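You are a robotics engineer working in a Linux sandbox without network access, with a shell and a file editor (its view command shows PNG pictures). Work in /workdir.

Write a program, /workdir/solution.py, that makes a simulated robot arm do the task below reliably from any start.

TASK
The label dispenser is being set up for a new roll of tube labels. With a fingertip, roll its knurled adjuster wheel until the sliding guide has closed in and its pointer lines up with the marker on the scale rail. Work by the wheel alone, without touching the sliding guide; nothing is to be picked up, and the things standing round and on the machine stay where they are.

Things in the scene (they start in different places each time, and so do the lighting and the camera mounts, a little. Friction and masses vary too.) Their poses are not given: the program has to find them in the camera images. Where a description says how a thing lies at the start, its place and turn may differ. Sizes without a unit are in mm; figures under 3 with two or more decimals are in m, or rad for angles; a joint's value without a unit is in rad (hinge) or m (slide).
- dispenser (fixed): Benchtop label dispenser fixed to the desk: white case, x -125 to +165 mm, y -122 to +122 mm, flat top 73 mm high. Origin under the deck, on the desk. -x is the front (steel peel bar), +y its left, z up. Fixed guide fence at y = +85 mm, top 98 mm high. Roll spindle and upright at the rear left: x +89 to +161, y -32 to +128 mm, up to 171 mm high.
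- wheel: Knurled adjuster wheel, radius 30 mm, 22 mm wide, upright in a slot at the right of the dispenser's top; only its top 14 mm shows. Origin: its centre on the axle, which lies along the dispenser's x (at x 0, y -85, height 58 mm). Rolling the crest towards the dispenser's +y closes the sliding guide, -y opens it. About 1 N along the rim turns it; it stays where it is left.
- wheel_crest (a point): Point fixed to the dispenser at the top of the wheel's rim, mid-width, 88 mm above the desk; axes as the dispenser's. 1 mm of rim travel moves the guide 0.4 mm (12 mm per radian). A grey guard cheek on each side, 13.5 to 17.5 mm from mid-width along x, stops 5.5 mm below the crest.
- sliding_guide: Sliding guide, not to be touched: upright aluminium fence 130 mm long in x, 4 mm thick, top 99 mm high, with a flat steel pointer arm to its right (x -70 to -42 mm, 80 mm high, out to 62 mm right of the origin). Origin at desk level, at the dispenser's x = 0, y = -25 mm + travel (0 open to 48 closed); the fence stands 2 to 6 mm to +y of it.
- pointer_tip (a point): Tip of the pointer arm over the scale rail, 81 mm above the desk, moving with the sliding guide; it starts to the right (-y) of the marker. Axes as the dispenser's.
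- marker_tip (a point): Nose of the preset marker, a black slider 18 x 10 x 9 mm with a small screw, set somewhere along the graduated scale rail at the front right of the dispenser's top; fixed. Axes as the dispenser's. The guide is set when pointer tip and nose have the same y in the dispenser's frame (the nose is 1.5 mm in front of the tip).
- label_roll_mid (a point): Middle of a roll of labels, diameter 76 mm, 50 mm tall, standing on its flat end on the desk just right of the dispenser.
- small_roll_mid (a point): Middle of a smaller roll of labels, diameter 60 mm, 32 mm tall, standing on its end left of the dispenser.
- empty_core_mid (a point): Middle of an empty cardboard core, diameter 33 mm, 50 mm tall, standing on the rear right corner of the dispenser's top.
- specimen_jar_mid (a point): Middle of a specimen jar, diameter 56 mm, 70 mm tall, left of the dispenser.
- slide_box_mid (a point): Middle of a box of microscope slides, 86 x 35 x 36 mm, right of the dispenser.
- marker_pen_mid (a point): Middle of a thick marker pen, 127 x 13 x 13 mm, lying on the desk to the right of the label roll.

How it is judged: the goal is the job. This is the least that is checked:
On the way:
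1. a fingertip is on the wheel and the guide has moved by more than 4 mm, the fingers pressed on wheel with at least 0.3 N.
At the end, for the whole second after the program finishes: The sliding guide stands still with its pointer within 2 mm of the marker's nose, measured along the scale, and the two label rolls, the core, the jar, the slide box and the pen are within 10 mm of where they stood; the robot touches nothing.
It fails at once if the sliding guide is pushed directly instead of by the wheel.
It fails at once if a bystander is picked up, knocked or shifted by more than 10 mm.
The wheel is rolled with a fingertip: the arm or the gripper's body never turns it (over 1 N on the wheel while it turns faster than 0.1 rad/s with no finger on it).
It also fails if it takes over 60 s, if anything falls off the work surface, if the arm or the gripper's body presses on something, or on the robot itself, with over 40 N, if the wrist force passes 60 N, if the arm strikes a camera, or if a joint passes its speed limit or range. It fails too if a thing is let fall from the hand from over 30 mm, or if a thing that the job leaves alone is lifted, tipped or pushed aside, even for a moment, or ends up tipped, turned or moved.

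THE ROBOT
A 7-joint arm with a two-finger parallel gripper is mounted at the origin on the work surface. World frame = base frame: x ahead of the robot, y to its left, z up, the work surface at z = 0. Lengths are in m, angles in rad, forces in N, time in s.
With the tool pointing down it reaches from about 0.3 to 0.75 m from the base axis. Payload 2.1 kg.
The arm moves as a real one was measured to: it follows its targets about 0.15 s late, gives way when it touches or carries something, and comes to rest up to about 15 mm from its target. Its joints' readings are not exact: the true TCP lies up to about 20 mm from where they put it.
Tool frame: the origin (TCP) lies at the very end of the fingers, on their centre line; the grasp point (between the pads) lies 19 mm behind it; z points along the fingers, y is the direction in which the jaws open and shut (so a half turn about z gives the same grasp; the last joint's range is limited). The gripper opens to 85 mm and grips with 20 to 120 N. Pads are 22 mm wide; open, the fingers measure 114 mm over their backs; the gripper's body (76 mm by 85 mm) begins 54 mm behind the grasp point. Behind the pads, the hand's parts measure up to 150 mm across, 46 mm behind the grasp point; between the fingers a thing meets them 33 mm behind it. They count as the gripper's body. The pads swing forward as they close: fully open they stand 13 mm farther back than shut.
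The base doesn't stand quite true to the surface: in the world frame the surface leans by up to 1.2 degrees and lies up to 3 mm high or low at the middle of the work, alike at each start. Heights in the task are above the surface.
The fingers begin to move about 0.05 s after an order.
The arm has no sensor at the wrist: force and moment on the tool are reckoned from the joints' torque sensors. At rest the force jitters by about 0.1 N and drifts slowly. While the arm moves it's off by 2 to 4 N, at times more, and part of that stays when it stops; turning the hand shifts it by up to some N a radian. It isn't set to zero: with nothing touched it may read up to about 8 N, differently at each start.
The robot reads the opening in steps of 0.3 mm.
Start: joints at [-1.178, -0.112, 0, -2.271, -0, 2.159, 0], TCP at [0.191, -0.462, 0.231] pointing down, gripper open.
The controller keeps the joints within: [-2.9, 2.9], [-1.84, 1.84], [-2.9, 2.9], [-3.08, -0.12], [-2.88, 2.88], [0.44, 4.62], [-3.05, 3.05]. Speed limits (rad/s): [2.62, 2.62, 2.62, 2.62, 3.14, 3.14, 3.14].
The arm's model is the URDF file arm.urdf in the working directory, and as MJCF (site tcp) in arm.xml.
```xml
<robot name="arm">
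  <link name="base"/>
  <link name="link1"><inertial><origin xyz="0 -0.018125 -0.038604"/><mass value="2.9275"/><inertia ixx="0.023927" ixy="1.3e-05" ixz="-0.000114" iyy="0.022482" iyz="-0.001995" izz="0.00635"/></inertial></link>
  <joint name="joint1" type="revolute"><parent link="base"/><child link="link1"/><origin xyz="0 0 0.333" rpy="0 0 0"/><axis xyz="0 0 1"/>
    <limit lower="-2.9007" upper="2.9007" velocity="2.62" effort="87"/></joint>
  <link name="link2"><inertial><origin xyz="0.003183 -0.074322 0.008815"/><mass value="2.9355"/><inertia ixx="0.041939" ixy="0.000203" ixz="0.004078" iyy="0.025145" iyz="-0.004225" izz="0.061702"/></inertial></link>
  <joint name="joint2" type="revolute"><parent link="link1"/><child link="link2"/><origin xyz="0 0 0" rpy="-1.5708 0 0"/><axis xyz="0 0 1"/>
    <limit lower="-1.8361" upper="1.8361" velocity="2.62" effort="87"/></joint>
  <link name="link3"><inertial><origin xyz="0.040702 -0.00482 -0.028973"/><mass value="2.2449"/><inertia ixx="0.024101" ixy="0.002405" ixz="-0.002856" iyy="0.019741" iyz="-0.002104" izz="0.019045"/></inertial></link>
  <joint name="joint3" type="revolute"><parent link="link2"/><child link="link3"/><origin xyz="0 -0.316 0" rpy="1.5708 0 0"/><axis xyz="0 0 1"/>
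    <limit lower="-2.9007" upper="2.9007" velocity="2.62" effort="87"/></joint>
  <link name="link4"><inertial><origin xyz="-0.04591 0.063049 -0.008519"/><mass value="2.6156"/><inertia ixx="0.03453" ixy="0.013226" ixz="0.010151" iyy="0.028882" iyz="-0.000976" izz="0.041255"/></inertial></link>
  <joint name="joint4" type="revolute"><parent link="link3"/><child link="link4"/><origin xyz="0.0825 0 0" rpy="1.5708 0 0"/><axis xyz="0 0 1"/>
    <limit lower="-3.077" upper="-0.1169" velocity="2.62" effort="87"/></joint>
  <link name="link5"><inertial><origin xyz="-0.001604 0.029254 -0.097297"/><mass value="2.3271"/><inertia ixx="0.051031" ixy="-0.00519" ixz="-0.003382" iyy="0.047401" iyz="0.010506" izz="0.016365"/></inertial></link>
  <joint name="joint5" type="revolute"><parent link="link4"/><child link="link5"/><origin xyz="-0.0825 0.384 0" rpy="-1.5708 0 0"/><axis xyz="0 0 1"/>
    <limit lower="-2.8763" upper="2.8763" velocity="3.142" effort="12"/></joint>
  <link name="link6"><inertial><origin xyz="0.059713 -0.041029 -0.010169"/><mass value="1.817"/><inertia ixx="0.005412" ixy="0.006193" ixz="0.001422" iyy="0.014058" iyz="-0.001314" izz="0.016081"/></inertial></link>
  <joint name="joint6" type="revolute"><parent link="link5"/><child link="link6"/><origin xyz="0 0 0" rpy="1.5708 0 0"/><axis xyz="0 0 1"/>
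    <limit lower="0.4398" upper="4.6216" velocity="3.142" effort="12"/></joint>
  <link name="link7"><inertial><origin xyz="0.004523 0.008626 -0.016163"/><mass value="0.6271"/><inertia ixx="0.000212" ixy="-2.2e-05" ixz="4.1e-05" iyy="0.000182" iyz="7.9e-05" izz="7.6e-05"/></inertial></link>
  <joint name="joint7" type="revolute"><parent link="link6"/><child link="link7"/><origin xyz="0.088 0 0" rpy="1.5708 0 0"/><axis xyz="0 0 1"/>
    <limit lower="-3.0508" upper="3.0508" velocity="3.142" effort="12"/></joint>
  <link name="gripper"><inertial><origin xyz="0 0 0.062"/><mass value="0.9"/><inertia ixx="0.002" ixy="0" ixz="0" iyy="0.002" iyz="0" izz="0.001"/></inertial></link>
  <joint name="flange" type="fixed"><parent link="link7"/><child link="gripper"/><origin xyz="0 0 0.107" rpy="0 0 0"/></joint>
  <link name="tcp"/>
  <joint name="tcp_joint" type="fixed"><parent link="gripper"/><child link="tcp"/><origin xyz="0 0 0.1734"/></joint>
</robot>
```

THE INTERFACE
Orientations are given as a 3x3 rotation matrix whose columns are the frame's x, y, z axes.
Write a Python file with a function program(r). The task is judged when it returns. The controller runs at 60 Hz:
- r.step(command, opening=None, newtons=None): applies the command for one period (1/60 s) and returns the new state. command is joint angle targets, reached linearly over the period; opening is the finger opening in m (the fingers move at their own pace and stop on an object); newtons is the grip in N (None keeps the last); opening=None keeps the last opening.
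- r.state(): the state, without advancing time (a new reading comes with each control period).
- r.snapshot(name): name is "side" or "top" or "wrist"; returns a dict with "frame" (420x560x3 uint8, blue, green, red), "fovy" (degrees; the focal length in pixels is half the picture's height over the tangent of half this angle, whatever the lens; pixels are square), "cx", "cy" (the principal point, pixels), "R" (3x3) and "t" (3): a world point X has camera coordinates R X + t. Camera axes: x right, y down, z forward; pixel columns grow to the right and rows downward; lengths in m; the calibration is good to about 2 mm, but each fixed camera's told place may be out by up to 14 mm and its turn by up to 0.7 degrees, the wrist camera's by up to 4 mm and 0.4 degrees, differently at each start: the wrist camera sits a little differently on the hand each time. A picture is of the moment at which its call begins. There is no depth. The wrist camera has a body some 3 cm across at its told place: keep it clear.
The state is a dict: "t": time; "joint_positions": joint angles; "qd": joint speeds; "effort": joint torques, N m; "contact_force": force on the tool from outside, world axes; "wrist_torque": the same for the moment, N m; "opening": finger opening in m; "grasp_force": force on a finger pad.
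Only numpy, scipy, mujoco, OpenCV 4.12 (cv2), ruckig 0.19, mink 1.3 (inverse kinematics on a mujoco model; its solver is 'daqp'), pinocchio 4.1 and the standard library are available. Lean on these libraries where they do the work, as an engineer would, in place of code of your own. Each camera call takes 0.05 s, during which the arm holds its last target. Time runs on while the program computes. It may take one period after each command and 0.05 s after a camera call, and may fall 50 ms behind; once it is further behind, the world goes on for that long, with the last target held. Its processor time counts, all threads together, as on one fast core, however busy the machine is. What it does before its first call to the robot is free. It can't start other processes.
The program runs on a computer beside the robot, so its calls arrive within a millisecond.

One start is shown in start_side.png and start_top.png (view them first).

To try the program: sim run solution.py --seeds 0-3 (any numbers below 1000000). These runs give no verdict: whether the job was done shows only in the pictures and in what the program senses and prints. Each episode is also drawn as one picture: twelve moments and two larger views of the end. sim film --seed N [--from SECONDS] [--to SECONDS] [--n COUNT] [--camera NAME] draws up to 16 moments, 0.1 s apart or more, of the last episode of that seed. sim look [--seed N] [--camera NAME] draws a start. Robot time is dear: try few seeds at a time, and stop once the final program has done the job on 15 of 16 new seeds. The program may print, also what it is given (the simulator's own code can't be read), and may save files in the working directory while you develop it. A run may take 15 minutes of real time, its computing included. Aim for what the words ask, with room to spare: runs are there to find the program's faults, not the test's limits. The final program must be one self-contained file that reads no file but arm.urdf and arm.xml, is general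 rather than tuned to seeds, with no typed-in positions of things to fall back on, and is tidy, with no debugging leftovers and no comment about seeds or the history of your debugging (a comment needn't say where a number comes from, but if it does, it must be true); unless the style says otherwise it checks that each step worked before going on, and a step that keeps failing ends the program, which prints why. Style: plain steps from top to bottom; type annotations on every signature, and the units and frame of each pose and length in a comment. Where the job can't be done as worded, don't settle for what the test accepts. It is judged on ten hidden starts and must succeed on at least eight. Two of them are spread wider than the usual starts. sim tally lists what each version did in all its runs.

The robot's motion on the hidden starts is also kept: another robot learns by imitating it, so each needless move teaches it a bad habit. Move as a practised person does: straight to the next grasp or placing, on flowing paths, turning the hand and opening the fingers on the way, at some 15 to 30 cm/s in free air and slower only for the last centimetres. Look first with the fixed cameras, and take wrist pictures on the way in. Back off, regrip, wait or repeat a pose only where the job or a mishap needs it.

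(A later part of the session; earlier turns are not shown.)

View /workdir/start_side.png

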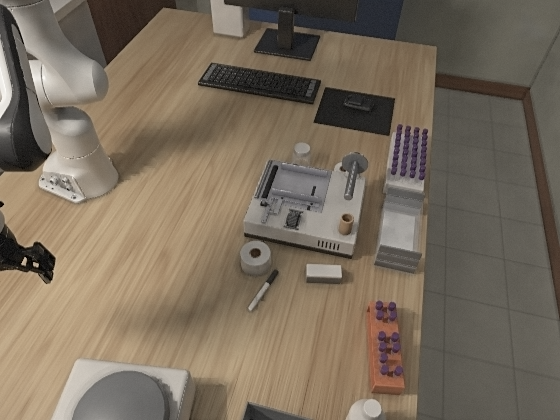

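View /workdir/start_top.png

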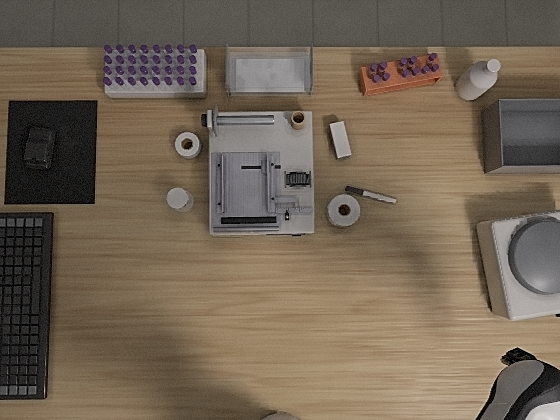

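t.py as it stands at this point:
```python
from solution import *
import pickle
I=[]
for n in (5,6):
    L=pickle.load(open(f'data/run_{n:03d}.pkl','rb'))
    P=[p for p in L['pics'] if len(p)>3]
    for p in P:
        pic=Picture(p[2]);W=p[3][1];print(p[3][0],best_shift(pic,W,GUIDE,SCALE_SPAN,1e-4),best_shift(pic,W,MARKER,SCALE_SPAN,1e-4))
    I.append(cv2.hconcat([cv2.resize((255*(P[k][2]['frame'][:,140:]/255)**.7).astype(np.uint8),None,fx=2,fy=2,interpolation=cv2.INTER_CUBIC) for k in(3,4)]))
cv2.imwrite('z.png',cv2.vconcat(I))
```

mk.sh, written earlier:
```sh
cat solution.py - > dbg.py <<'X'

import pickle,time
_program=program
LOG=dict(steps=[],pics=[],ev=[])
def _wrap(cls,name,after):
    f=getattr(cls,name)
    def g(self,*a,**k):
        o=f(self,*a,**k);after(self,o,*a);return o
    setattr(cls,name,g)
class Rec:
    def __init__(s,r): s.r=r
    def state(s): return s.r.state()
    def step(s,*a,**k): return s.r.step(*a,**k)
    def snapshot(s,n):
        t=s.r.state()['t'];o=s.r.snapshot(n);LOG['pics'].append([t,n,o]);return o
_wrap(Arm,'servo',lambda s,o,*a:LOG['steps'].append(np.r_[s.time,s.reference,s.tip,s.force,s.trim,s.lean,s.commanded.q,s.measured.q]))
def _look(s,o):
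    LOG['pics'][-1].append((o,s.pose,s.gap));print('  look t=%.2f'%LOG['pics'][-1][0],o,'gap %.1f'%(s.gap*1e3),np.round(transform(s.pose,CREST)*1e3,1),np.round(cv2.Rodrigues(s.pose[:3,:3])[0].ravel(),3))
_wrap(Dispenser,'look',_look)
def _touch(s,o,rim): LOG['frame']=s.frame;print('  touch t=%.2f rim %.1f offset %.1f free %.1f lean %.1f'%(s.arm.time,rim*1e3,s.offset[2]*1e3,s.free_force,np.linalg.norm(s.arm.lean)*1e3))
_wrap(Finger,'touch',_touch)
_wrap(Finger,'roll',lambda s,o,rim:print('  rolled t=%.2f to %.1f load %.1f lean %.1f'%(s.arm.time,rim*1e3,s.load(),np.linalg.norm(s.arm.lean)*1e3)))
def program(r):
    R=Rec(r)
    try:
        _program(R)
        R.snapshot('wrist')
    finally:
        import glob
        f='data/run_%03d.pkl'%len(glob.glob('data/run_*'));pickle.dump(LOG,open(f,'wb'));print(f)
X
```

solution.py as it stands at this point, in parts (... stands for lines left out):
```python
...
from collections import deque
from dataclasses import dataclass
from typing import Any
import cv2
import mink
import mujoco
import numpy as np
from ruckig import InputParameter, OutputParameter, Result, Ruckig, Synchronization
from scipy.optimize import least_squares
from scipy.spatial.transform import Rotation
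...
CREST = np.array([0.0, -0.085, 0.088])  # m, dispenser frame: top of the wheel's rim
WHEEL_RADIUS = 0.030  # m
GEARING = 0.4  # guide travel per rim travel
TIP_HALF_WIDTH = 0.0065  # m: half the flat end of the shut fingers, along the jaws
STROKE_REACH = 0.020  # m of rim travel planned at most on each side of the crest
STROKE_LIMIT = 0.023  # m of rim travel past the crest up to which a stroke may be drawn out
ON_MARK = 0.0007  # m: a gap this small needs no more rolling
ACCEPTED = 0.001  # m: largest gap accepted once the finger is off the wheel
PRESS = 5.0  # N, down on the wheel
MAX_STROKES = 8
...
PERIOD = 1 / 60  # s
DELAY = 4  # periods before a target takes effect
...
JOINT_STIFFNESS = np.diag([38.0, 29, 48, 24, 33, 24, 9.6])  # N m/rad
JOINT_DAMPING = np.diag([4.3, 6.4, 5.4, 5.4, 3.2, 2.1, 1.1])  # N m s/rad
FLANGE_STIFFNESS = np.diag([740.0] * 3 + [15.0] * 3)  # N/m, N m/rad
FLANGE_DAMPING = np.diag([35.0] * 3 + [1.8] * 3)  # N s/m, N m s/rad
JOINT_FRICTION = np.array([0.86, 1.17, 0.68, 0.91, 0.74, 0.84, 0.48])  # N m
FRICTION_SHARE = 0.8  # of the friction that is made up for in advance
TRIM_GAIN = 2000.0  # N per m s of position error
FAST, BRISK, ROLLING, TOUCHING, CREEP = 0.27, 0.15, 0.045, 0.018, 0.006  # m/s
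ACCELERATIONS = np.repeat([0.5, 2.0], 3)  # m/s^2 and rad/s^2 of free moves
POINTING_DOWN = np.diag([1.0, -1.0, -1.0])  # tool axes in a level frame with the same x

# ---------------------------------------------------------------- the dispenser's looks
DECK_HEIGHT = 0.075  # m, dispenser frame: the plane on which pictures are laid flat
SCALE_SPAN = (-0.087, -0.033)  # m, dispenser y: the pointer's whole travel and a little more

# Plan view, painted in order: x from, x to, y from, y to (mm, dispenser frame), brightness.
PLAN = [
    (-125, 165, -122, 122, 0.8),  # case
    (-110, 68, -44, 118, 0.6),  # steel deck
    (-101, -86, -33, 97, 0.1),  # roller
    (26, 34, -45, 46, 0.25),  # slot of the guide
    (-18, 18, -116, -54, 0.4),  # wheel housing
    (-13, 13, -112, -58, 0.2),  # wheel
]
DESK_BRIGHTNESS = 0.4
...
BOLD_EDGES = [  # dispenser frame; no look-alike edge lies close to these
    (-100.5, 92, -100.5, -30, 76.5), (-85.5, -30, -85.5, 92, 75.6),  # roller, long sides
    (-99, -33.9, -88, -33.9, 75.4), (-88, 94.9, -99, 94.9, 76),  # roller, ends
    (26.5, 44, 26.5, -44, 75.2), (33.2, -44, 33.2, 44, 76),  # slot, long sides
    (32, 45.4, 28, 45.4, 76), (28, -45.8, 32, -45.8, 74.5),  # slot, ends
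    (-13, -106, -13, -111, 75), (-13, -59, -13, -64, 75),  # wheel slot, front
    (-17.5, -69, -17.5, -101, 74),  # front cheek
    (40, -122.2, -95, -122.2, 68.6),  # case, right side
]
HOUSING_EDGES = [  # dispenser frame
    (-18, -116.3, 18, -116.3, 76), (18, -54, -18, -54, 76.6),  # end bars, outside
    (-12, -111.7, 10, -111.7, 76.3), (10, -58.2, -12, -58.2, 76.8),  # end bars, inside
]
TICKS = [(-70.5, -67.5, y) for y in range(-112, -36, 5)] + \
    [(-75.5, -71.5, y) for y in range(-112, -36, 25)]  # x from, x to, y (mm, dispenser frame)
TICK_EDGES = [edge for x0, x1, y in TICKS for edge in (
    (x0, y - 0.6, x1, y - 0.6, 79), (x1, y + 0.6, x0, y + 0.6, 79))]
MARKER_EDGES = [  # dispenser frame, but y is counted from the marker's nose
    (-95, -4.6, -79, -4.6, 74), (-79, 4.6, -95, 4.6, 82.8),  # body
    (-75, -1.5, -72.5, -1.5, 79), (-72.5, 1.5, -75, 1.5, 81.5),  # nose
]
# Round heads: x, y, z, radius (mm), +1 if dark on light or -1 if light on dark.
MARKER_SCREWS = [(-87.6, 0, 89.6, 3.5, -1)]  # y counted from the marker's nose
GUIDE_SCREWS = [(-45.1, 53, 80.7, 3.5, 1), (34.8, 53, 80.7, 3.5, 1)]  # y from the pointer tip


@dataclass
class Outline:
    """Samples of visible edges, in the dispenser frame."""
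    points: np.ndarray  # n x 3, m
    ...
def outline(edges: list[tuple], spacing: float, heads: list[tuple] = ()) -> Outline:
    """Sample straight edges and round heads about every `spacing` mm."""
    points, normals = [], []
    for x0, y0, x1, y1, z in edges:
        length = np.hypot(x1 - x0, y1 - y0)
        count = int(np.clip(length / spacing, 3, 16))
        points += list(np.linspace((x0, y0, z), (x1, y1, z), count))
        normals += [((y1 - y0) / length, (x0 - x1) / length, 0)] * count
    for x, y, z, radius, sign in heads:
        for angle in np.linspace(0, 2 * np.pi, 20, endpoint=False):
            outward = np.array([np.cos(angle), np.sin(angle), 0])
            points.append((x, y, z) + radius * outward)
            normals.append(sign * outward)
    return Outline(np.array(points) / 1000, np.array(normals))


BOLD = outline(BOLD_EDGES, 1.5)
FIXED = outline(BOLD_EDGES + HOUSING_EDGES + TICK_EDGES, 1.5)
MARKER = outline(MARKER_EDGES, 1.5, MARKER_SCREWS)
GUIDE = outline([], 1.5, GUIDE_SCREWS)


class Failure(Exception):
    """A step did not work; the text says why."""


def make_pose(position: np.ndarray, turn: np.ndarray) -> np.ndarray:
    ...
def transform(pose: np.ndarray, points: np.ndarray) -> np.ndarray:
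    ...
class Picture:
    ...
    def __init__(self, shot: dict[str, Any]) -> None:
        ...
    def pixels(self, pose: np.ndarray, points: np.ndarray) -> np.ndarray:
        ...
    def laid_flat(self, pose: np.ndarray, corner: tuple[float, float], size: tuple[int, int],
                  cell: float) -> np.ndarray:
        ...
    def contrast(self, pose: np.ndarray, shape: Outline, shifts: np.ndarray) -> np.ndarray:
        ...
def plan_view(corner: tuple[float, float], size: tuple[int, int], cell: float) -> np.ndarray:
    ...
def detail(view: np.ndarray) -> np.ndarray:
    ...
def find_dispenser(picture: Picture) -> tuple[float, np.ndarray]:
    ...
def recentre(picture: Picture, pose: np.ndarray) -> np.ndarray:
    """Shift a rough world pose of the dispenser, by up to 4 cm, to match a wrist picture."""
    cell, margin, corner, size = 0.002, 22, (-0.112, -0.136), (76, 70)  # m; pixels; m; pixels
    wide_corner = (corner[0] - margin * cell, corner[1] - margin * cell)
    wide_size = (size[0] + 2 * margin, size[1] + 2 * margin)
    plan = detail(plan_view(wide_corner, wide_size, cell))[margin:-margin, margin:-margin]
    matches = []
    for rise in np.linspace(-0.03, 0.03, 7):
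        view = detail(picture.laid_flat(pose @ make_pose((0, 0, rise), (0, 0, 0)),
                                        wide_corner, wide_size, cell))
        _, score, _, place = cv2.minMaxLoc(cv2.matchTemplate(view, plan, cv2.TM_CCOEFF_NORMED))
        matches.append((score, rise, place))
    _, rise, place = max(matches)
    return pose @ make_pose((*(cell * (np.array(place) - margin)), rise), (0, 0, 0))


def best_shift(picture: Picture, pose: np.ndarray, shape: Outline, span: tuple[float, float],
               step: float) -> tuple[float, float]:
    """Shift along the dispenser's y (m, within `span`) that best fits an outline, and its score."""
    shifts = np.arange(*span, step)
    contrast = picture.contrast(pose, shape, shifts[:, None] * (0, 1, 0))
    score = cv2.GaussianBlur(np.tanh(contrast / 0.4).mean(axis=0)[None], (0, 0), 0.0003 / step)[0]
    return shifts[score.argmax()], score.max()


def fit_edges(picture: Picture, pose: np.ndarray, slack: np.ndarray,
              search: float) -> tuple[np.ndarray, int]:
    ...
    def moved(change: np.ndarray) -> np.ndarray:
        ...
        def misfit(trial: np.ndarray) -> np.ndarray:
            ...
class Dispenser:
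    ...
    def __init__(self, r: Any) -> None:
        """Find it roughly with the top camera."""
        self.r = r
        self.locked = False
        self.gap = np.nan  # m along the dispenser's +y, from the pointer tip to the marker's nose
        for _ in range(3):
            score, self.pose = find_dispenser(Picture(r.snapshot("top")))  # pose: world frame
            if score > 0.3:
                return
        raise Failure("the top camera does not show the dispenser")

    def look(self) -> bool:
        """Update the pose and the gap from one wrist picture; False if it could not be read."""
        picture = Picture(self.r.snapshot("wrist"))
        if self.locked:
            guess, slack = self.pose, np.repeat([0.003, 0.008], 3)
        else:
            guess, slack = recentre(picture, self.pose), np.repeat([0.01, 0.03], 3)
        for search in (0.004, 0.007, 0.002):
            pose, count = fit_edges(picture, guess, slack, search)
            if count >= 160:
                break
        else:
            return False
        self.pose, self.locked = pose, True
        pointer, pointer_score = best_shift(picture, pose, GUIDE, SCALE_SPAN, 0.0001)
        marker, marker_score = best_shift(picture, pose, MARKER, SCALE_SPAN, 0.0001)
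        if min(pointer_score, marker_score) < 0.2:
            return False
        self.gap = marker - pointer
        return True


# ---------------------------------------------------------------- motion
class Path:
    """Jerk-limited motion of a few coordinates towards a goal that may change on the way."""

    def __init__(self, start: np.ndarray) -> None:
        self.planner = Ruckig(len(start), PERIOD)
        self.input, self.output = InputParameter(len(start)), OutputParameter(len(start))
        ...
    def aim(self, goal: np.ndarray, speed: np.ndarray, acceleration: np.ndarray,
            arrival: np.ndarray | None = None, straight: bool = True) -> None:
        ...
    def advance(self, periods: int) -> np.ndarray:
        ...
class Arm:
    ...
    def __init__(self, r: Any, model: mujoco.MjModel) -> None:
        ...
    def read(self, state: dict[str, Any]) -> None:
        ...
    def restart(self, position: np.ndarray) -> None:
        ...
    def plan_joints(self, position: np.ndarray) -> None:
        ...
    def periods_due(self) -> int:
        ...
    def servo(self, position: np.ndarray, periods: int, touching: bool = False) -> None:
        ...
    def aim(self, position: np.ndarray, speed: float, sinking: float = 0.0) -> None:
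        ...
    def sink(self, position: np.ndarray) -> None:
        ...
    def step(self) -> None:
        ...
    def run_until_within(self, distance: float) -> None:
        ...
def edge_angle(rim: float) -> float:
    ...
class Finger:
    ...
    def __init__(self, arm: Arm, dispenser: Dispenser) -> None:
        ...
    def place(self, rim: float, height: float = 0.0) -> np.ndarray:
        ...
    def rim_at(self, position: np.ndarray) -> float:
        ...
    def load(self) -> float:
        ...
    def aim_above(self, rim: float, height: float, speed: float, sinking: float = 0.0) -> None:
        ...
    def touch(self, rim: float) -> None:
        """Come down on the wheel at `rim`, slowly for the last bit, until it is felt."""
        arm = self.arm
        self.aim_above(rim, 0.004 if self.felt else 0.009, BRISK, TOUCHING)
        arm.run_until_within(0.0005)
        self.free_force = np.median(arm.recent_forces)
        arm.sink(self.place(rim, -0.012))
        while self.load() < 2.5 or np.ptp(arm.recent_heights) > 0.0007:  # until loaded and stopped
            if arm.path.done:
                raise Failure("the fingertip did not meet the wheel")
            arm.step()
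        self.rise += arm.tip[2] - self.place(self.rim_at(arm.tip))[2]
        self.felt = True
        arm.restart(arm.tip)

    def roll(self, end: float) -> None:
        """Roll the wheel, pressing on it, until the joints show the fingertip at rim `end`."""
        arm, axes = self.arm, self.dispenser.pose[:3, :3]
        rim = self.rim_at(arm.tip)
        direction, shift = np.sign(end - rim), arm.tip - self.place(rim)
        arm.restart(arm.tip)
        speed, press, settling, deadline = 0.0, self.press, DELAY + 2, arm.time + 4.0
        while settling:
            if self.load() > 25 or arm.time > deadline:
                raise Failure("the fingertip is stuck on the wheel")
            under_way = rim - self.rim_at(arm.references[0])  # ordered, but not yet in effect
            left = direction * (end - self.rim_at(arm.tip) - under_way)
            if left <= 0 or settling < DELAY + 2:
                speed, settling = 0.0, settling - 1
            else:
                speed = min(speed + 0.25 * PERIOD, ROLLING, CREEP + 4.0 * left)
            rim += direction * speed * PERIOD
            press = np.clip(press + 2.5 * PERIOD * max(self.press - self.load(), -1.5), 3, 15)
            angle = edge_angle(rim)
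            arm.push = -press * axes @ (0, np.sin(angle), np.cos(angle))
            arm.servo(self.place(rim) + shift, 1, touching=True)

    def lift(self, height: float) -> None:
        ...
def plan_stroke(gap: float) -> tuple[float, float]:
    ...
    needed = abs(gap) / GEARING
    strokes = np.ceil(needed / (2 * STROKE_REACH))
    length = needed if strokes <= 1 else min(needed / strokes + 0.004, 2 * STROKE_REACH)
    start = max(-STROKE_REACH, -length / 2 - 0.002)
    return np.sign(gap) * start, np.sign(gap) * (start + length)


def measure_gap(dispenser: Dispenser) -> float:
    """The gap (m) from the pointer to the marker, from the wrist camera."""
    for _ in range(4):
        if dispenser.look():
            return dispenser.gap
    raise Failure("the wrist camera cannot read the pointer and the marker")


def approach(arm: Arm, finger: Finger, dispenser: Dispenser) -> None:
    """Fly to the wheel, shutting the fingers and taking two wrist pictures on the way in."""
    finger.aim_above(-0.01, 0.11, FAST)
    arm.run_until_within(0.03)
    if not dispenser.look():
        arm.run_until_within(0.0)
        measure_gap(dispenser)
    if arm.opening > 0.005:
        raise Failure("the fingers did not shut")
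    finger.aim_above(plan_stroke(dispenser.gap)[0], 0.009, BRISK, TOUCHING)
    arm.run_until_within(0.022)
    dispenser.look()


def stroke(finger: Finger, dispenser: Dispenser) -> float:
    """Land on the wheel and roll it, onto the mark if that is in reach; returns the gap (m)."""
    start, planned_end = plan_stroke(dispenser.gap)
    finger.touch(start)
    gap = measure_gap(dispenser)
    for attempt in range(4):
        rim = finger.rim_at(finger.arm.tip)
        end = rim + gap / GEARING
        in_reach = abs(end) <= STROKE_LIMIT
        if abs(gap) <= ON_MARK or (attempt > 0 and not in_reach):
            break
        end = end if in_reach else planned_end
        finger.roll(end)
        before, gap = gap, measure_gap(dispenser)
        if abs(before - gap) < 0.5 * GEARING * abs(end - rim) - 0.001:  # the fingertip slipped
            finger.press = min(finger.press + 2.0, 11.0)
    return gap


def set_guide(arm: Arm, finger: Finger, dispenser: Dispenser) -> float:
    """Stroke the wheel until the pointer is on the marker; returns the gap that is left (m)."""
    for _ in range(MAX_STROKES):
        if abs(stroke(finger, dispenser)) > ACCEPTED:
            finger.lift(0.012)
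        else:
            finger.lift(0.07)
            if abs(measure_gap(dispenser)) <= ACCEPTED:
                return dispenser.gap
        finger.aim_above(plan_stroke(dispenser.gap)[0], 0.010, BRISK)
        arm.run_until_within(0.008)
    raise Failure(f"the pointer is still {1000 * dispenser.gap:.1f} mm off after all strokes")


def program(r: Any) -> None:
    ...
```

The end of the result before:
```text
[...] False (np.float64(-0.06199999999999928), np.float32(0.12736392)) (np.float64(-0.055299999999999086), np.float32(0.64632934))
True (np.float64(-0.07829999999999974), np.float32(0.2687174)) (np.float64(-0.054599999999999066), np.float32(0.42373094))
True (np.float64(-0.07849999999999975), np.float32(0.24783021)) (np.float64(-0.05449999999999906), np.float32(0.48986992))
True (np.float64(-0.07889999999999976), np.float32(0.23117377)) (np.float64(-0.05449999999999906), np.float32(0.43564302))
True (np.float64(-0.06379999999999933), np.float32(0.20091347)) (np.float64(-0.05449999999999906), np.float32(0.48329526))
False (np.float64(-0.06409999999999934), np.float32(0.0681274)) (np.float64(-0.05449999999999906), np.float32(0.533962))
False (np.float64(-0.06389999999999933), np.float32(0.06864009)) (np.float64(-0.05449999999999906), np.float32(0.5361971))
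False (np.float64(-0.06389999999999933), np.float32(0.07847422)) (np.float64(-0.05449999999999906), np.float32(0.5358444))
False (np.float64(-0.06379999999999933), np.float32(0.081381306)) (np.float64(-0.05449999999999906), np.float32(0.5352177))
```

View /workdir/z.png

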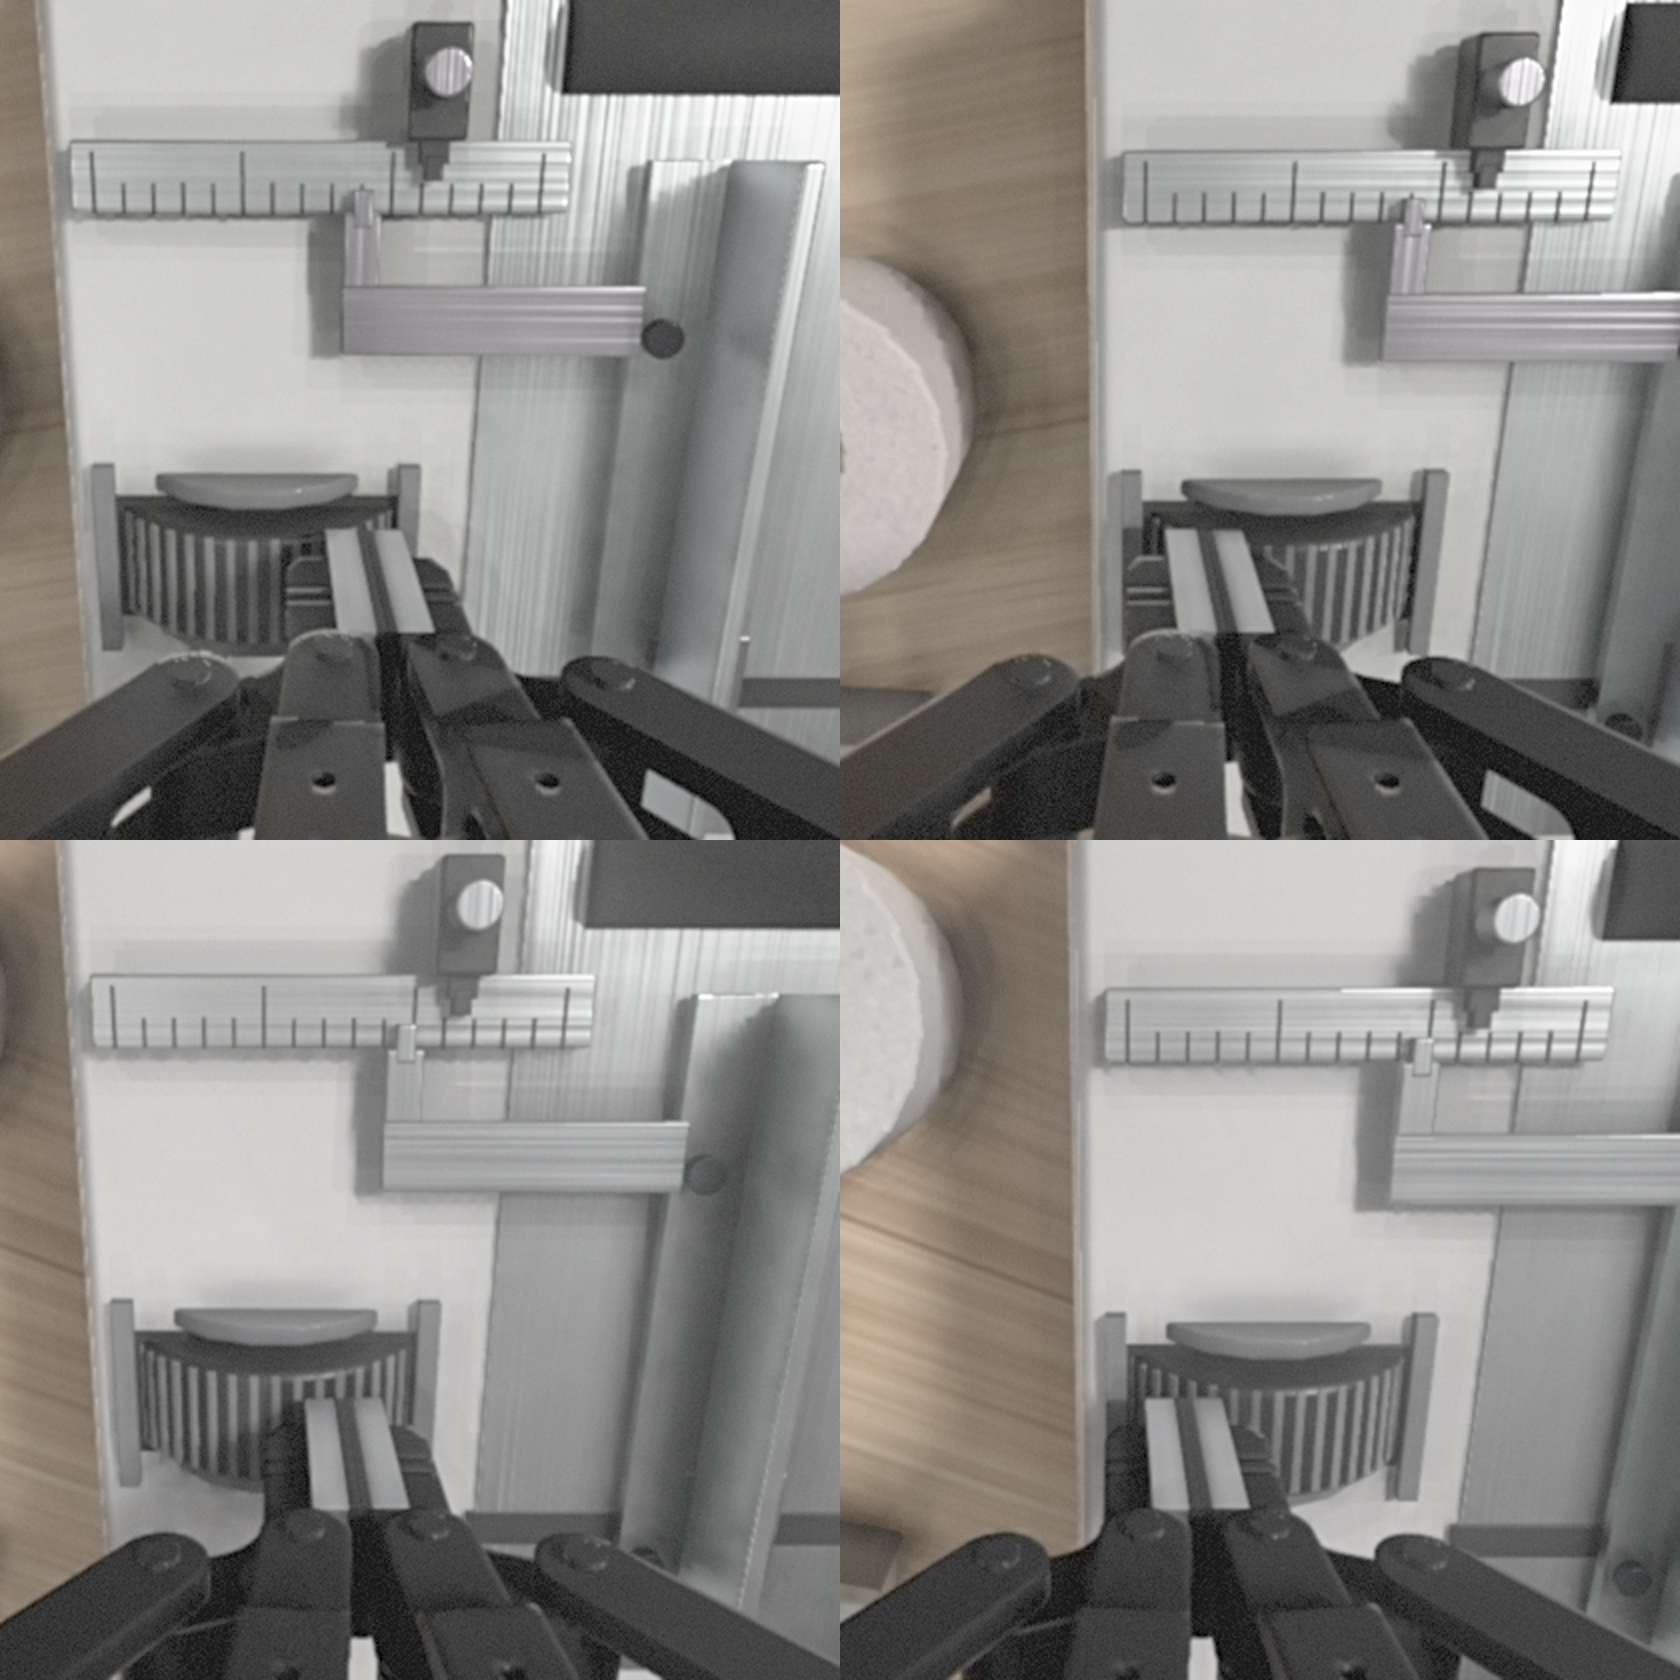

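```bash
cd /workdir; cat > t.py <<'E'
from solution import *
import pickle,glob
I=[];DS=[]
for f in sorted(glob.glob('data/run_*')):
    L=pickle.load(open(f,'rb'));P=[p for p in L['pics'] if len(p)>3 and p[3][0]];row=[]
    for p in P:
        pic=Picture(p[2]);W=p[3][1];g,sc=best_shift(pic,W,GUIDE,SCALE_SPAN,1e-4);DS.append((f,p[2],W,g,sc))
        c=.000125;A=np.array([[0,c,-.076],[c,0,g-.011],[0,0,.0805],[0,0,1]])
        im=cv2.warpPerspective(p[2]['frame'],pic.projection@W@A,(176,290),flags=cv2.INTER_CUBIC|cv2.WARP_INVERSE_MAP);row.append(im)
    I.append(cv2.vconcat([row[k] for k in (0,1,2,len(row)//2+1,-1) if k<len(row)][:4]+[row[-1]]))
pickle.dump(DS,open('data/ds.pkl','wb'))
im=cv2.hconcat(I)
for k in range(len(I)):
    for r in range(5):
        for y in(-3,0,3): cv2.line(im,(k*176+88+y*8,r*290),(k*176+88+y*8,r*290+8),(0,0,255))
cv2.imwrite('z.png',im)
E
python t.py
```

View /workdir/z.png

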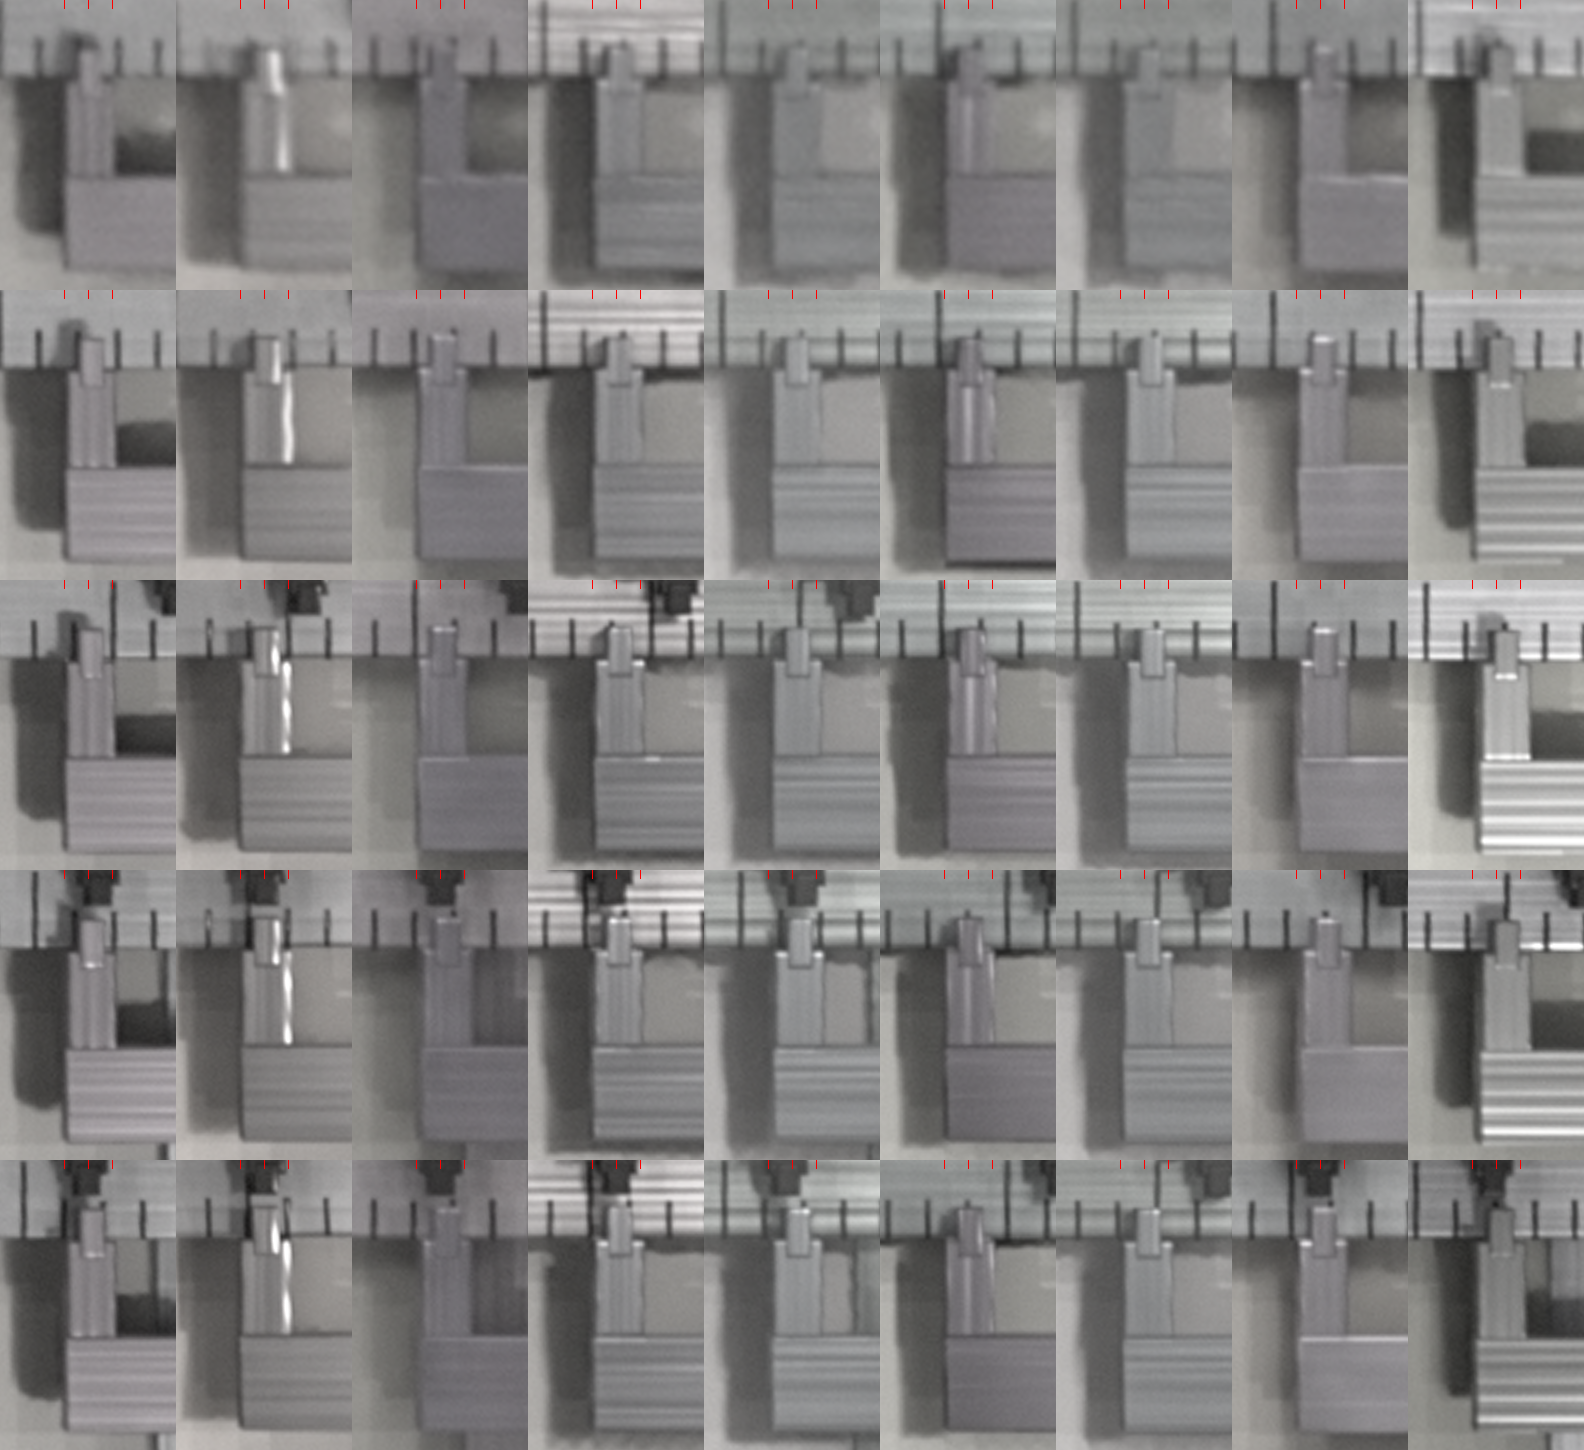

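```bash
cd /workdir; cat > t2.py <<'E'
from solution import *
import pickle,glob
np.set_printoptions(precision=2,suppress=True,linewidth=200)
DS=pickle.load(open('data/ds.pkl','rb'));sh=np.arange(*SCALE_SPAN,1e-4)
z=81
parts=dict(L=outline([(-43,-3,-64,-3,z)],1.3),R=outline([(-63,3,-55,3,z)],1.3),tL=outline([(-64.5,-1.5,-69.5,-1.5,z+.7)],1),tR=outline([(-64.5,1.5,-69.5,1.5,z+.7)],1),
 F=outline([(-54,4,-54,12,z)],1.3),B=outline([(-42,-2,-42,8,z)],1.3),T=outline([(-70,-1,-70,1,z+.7)],.5),sh=outline([(-66,2,-66,2.8,z),(-66,-2.8,-66,-2,z)],1),E=outline([(-43,49,-53,49,z)],1.3),S=GUIDE)
C=[]
for f,s,W,g,sc in DS:
    p=Picture(s);C.append({k:p.contrast(W,o,sh[:,None]*(0,1,0)) for k,o in parts.items()})
def sm(a): return cv2.GaussianBlur(a[None],(0,0),3)[0]
t=lambda a,k=.15:np.tanh(a/k)
opts={
 'screw':lambda c:t(c['S'],.4).mean(0),
 'Lsigned':lambda c:t(c['L']).mean(0),
 'L+tL':lambda c:(t(c['L']).mean(0)+t(c['tL']).mean(0))/2,
 'L+tL+absR':lambda c:(t(c['L']).mean(0)+t(c['tL']).mean(0)+.5*abs(t(c['R']).mean(0))+.5*abs(t(c['tR']).mean(0)))/3,
 'L+tL+S':lambda c:(t(c['L']).mean(0)+.5*t(c['tL']).mean(0)+2*t(c['S']).mean(0))/3.5,
 'L+tL+S.3':lambda c:(t(c['L'],.3).mean(0)+.5*t(c['tL'],.3).mean(0)+2*t(c['S'],.3).mean(0))/3.5,
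 'all':lambda c:(t(c['L']).mean(0)+.5*t(c['tL']).mean(0)+.5*abs(t(c['R']).mean(0))+.3*abs(t(c['tR']).mean(0))+2*t(c['S']).mean(0))/4.3,
 'noS':lambda c:(t(c['L']).mean(0)+.5*t(c['tL']).mean(0)+.5*abs(t(c['R']).mean(0))+.3*abs(t(c['tR']).mean(0)))/4.3,
}
for n,fn in opts.items():
    R=[]
    for c,(f,s,W,g,sc) in zip(C,DS):
        a=sm(fn(c));near=abs(sh-g)<.0018;R.append(((sh[near][a[near].argmax()]-g)*1e3,a[near].max(),a[near].max()-a[abs(sh-g)>.0025].max(),int(f[-7:-4])))
    R=np.array(R);print(n,'off mean %.2f sd %.2f; peak min %.2f; margin'%(R[:,0].mean(),R[:,0].std(),R[:,1].min()),np.array([R[R[:,3]==k,2].min() for k in np.unique(R[:,3])]),'off',np.array([R[R[:,3]==k,0].mean() for k in np.unique(R[:,3])]))
E
python t2.py
```

```text
screw off mean 0.00 sd 0.00; peak min 0.20; margin [0.2  0.26 0.09 0.26 0.09 0.25 0.1  0.18 0.16] off [0. 0. 0. 0. 0. 0. 0. 0. 0.]
Lsigned off mean 0.48 sd 0.21; peak min 0.50; margin [0.48 0.38 0.27 0.52 0.59 0.42 0.54 0.55 0.47] off [0.43 0.34 0.68 0.2  0.6  0.35 0.63 0.33 0.71]
L+tL off mean 0.63 sd 0.24; peak min 0.33; margin [0.5  0.29 0.02 0.27 0.35 0.27 0.34 0.14 0.35] off [0.51 0.4  0.73 0.31 0.89 0.45 0.8  0.53 0.79]
L+tL+absR off mean 0.59 sd 0.25; peak min 0.32; margin [0.34 0.27 0.02 0.12 0.2  0.09 0.18 0.13 0.31] off [0.46 0.38 0.67 0.3  0.9  0.4  0.73 0.49 0.74]
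L+tL+S off mean 0.37 sd 0.15; peak min 0.40; margin [0.44 0.36 0.17 0.43 0.33 0.47 0.37 0.35 0.26] off [0.34 0.22 0.5  0.17 0.45 0.3  0.5  0.31 0.51]
L+tL+S.3 off mean 0.36 sd 0.15; peak min 0.28; margin [0.4  0.34 0.13 0.41 0.25 0.38 0.28 0.29 0.25] off [0.3  0.18 0.43 0.17 0.49 0.25 0.5  0.3  0.46]
all off mean 0.34 sd 0.15; peak min 0.40; margin [0.43 0.38 0.2  0.33 0.21 0.31 0.24 0.34 0.27] off [0.3  0.26 0.5  0.13 0.4  0.25 0.45 0.24 0.51]
noS off mean 0.52 sd 0.23; peak min 0.19; margin [0.21 0.17 0.07 0.12 0.14 0.08 0.14 0.14 0.2 ] off [0.4  0.38 0.65 0.24 0.72 0.35 0.65 0.36 0.71]
```

```bash
cd /workdir; python - <<'E'
s=open('solution.py').read()
def rep(a,b):
    global s
    assert s.count(a)==1,a
    s=s.replace(a,b)
rep("# Round heads","""POINTER_EDGES = [  # dispenser frame, but y is counted from the pointer tip
    (-43, -2.8, -53, -2.8, 81), (-54, -2.8, -64, -2.8, 81),  # top of the arm's shaded right side
]
# Round heads""")
rep("[(-45.1, 53, 80.7, 3.5, 1), (34.8, 53, 80.7, 3.5, 1)]  # y from the pointer tip","[(-45.1, 52.8, 80.7, 3.5, 1), (34.8, 52.8, 80.7, 3.5, 1)]  # y from the pointer tip")
rep("2 * np.pi, 20,","2 * np.pi, 14,")
rep("outline([], 1.5, GUIDE_SCREWS)","outline(POINTER_EDGES, 1.0, GUIDE_SCREWS)")
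rep('''    """Shift along the dispenser's y (m, within `span`) that best fits an outline, and its score."""''','''    """Shift along the dispenser's y (m, within `span`) that best fits an outline.

    Also returns how much better it scores, on a scale up to 1, than any clearly different shift.
    """''')
rep("np.tanh(contrast / 0.4)","np.tanh(contrast / 0.2)")
rep('''    return shifts[score.argmax()], score.max()''','''    best = shifts[score.argmax()]
    return best, score.max() - score[np.abs(shifts - best) > 0.0025].max()''')
a=s.index("        pointer, pointer_score");b=s.index("# ---------------------------------------------------------------- motion")
s=s[:a]+'''        marker, margin = best_shift(picture, pose, MARKER, SCALE_SPAN, 0.0001)
        if margin > MIN_MARGIN:
            self.marker_readings.append(marker)
        pointer, margin = best_shift(picture, pose, GUIDE, SCALE_SPAN, 0.0001)
        if margin < MIN_MARGIN or not self.marker_readings:
            return False
        self.gap = np.median(self.marker_readings) - pointer
        return True


'''+s[b:]
rep("        self.locked = False\n","        self.locked = False  # whether the wrist camera has found it yet\n        self.marker_readings: list[float] = []  # m, dispenser y of the marker's nose\n")
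rep("SCALE_SPAN = (","MIN_MARGIN = 0.08  # by which a sliding part's best fit must beat any other\nSCALE_SPAN = (")
rep('''        arm.run_until_within(0.0005)
        self.free''','''        while not arm.path.done and arm.reference[2] > arm.path.goal[2] + 0.0005:
            arm.step()
        self.free''')
rep("speed, settling = 0.0, settling - 1","speed, settling = max(speed - 0.25 * PERIOD, 0.0), settling - 1")
rep("CREEP + 4.0 * left","CREEP + 4.5 * left")
rep("0.018, 0.006","0.018, 0.007")
a=s.index("def measure_gap");b=s.index("def approach")
s=s[:a]+'''def measure_gap(arm: Arm, dispenser: Dispenser) -> float:
    """The gap (m) from the pointer to the marker; tries again further along the free move."""
    for _ in range(6):
        if dispenser.look():
            return dispenser.gap
        for _ in range(8):
            arm.step()
    raise Failure("the wrist camera cannot read the pointer and the marker")


'''+s[b:]
rep('''    if not dispenser.look():
        arm.run_until_within(0.0)
        measure_gap(dispenser)
''','''    measure_gap(arm, dispenser)
''')
a=s.index("def stroke(");b=s.index("def set_guide")
s=s[:a]+'''def stroke(arm: Arm, finger: Finger, dispenser: Dispenser) -> bool:
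    """Land on the wheel and roll it, onto the mark if that is in reach.

    Returns whether the gap could be read at the end.
    """
    start, planned_end = plan_stroke(dispenser.gap)
    finger.touch(start)
    dispenser.look()  # the landing may have turned the wheel a little
    for attempt in range(4):
        gap, rim = dispenser.gap, finger.rim_at(arm.tip)
        end = rim + gap / GEARING
        in_reach = abs(end) <= STROKE_LIMIT
        if abs(gap) <= ON_MARK or (attempt > 0 and not in_reach):
            break
        end = end if in_reach else planned_end
        finger.roll(end)
        if not dispenser.look():
            return False
        if abs(gap - dispenser.gap) < 0.5 * GEARING * abs(end - rim) - 0.001:  # it slipped
            finger.press = min(finger.press + 2.0, 11.0)
    return True


'''+s[b:]
rep('''        if abs(stroke(finger, dispenser)) > ACCEPTED:''','''        if stroke(arm, finger, dispenser) and abs(dispenser.gap) > ACCEPTED:''')
rep("abs(measure_gap(dispenser))","abs(measure_gap(arm, dispenser))")
open('solution.py','w').write(s)
s=open('mk.sh').read().replace("def step(s,*a,**k): return","def step(s,*a,**k): LOG.setdefault('cmd',[]).append(a[0]);return");open('mk.sh','w').write(s)
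E
cat > replay.py <<'E'
from solution import *
import solution,pickle,glob,sys,time
np.set_printoptions(precision=2,suppress=True,linewidth=200)
rec=[];bs=solution.best_shift;fe=solution.fit_edges;fd=solution.find_dispenser
def b(p,W,sh,*a):
    o=bs(p,W,sh,*a)
    if sh is not FIXED: rec.append(('m' if sh is MARKER else 'g',o))
    return o
def f(*a):
    o=fe(*a);rec.append(('n',o[1]));return o
solution.best_shift=b;solution.fit_edges=f
class R:
    def __init__(s,P): s.P=list(P)
    def snapshot(s,n): return s.P.pop(0)[2]
for fn in sorted(glob.glob('data/run_*'))[int(sys.argv[1]):]:
    L=pickle.load(open(fn,'rb'));r=R(L['pics']);D=Dispenser(r);G=[];rec.clear();T=[];W0=D.pose
    while r.P: t=time.process_time();ok=D.look();T.append(time.process_time()-t);G.append(D.gap*1e3 if ok else np.nan)
    print(fn[-7:-4],'top %.2f'%fd(Picture(L['pics'][0][2]))[0],(transform(D.pose,CREST)-transform(W0,CREST))*1e3,'gap',np.array(G),'tmax %.3f'%max(T));print('    n',[o for k,o in rec if k=='n'],'marker %.1f ptp %.1f'%(D.marker_readings[0]*1e3,np.ptp(D.marker_readings)*1e3),'min margins m %.2f g %.2f'%tuple(min(o[1] for k,o in rec if k==c) for c in 'mg'))
E
python replay.py 0; python fake.py 'range(10)' | cut -c48-
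```

```text
000 top 0.56 [ 5.11 -4.36  6.65] gap [21.5  21.35 10.8   0.25  0.9  -0.6  -0.6  -0.6 ] tmax 0.032
    n [254, 232, 221, 204, 220, 212, 218, 251] marker -54.3 ptp 0.3 min margins m 0.45 g 0.46
001 top 0.54 [  0.98 -12.15   5.62] gap [15.4 15.3  5.  -0.3 -0.3 -0.1] tmax 0.027
    n [176, 250, 231, 213, 223, 269] marker -60.2 ptp 0.5 min margins m 0.44 g 0.30
002 top 0.53 [ 16.57 -11.75   2.34] gap [24.5 24.5  9.6 -1.  -0.3 -0.4 -0.7] tmax 0.029
    n [257, 239, 212, 221, 216, 218, 260] marker -49.0 ptp 0.0 min margins m 0.46 g 0.25
003 top 0.58 [ 4.8  -8.51  7.91] gap [19.  19.   7.4 -1.1 -0.6 -0.1 -0.1 -0.1] tmax 0.027
    n [230, 240, 223, 230, 220, 221, 227, 250] marker -59.0 ptp 0.4 min margins m 0.34 g 0.53
004 top 0.57 [ 26.21 -23.21   7.32] gap [23.5  23.35  8.2  -2.45  2.   -2.25  0.9   0.9  -1.4   0.3  -1.   -1.1  -1.1 ] tmax 0.029
    n [256, 237, 209, 217, 217, 217, 219, 221, 211, 220, 212, 220, 248] marker -54.5 ptp 0.1 min margins m 0.29 g 0.38
005 top 0.55 [ 5.54 -6.94  2.41] gap [27.9  27.95 28.3  11.45 11.9  11.8  11.8  11.9  11.7 ] tmax 0.029
    n [236, 231, 200, 215, 213, 205, 208, 204, 246] marker -55.5 ptp 0.3 min margins m 0.44 g 0.25
006 top 0.57 [ 25.38 -22.94   7.03] gap [23.5  23.45 23.9   9.    9.3   9.2   9.2   9.2   9.3 ] tmax 0.027
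    n [255, 223, 193, 212, 206, 204, 206, 203, 233] marker -54.5 ptp 0.2 min margins m 0.20 g 0.29
007 top 0.64 [11.97 -8.74 10.79] gap [22.2 22.2 22.5  8.4  8.9 -0.4 -0.4 -0.6] tmax 0.025
    n [245, 244, 209, 221, 221, 213, 220, 265] marker -58.9 ptp 0.3 min margins m 0.18 g 0.42
008 top 0.52 [ 5.5  -9.29  7.05] gap [24.5 24.5 25.2  9.9 10.4 -0.9 -1.  -1.1] tmax 0.026
    n [224, 219, 201, 211, 202, 204, 210, 256] marker -52.8 ptp 0.3 min margins m 0.20 g 0.36
r. 0 t 10.8 gap0 32.6 end -0.33 looks 9 touches 3 Fmax 10.5 Fmean 5.3 err [1.0 3.3] y -18.0 12.8 back 0.2
r. 1 t 8.9 gap0 19.9 end -0.15 looks 7 touches 2 Fmax 9.7 Fmean 5.1 err [1.3 6.2] y -16.2 11.9 back 0.0
r. 2 t 8.5 gap0 22.4 end 0.16 looks 7 touches 2 Fmax 7.0 Fmean 5.5 err [1.4 2.0] y -19.5 12.7 back 0.3
r. 3 t 8.2 gap0 22.3 end -0.02 looks 7 touches 2 Fmax 7.1 Fmean 5.5 err [1.2 1.5] y -16.7 15.5 back 0.2
r. 4 t 9.0 gap0 22.3 end 0.07 looks 7 touches 2 Fmax 6.2 Fmean 4.6 err [1.2 2.0] y -16.0 15.6 back 0.2
r. 5 t 9.3 gap0 22.4 end 0.05 looks 7 touches 2 Fmax 8.4 Fmean 3.7 err [2.7 1.7] y -15.0 17.5 back 0.0
r. 6 t 6.9 gap0 12.2 end -0.07 looks 6 touches 1 Fmax 9.0 Fmean 4.2 err [1.1 3.4] y -13.7 22.2 back 0.1
r. 7 t 9.1 gap0 18.1 end 0.03 looks 7 touches 2 Fmax 7.1 Fmean 5.4 err [1.3 1.7] y -15.5 11.4 back 0.1
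r. 8 t 8.8 gap0 16.4 end 0.18 looks 7 touches 2 Fmax 10.2 Fmean 5.0 err [0.8 4.5] y -12.0 11.8 back 0.0
r. 9 t 6.3 gap0 12.1 end 0.45 looks 5 touches 1 Fmax 6.6 Fmean 4.9 err [1.5 3.3] y -14.1 15.7 back 0.2
```

```bash
cd /workdir; sed -i 's/0.002, 22, (-0.112/0.002, 30, (-0.112/; s/by up to 4 cm/by up to 6 cm/' solution.py; cat > cold.py <<'E'
from solution import *
import pickle,glob,sys,time
g=np.random.default_rng(0)
class R:
    def __init__(s,p): s.p=p
    def snapshot(s,n): return s.p
for fn in sorted(glob.glob('data/run_*'))[int(sys.argv[1]):]:
    L=pickle.load(open(fn,'rb'));p=[p for p in L['pics'] if len(p)>3 and p[3][0]][0];Wt=p[3][1];c=transform(Wt,CREST);yaw=np.arctan2(Wt[1,0],Wt[0,0]);out='';tm=0
    for i in range(40):
        W=make_pose((0,0,0),(0,0,yaw+g.uniform(-.05,.05)));W[:3,3]=c-W[:3,:3]@CREST+g.uniform(-1,1,3)*[.04,.04,.02]
        D=Dispenser.__new__(Dispenser);D.r=R(p[2]);D.locked=False;D.marker_readings=[];D.pose=W;t=time.process_time();ok=D.look();tm=max(tm,time.process_time()-t)
        e=np.linalg.norm(transform(D.pose,CREST)-c)
        out+='.' if ok and e<.003 and abs(D.gap-p[3][2])<.001 else 'X' if D.locked else '-'
    print(fn,out,'%.3f'%tm)
E
python cold.py 0
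```

```text
data/run_000.pkl ........................................ 0.060
data/run_001.pkl ........................................ 0.042
data/run_002.pkl ........................................ 0.031
data/run_003.pkl .....X........................-.-....... 0.048
data/run_004.pkl ........................................ 0.031
data/run_005.pkl ........................................ 0.039
data/run_006.pkl ........................................ 0.031
data/run_007.pkl ........................................ 0.054
data/run_008.pkl X............XX......-..X.X.-.X-.XX..-XX 0.052
```

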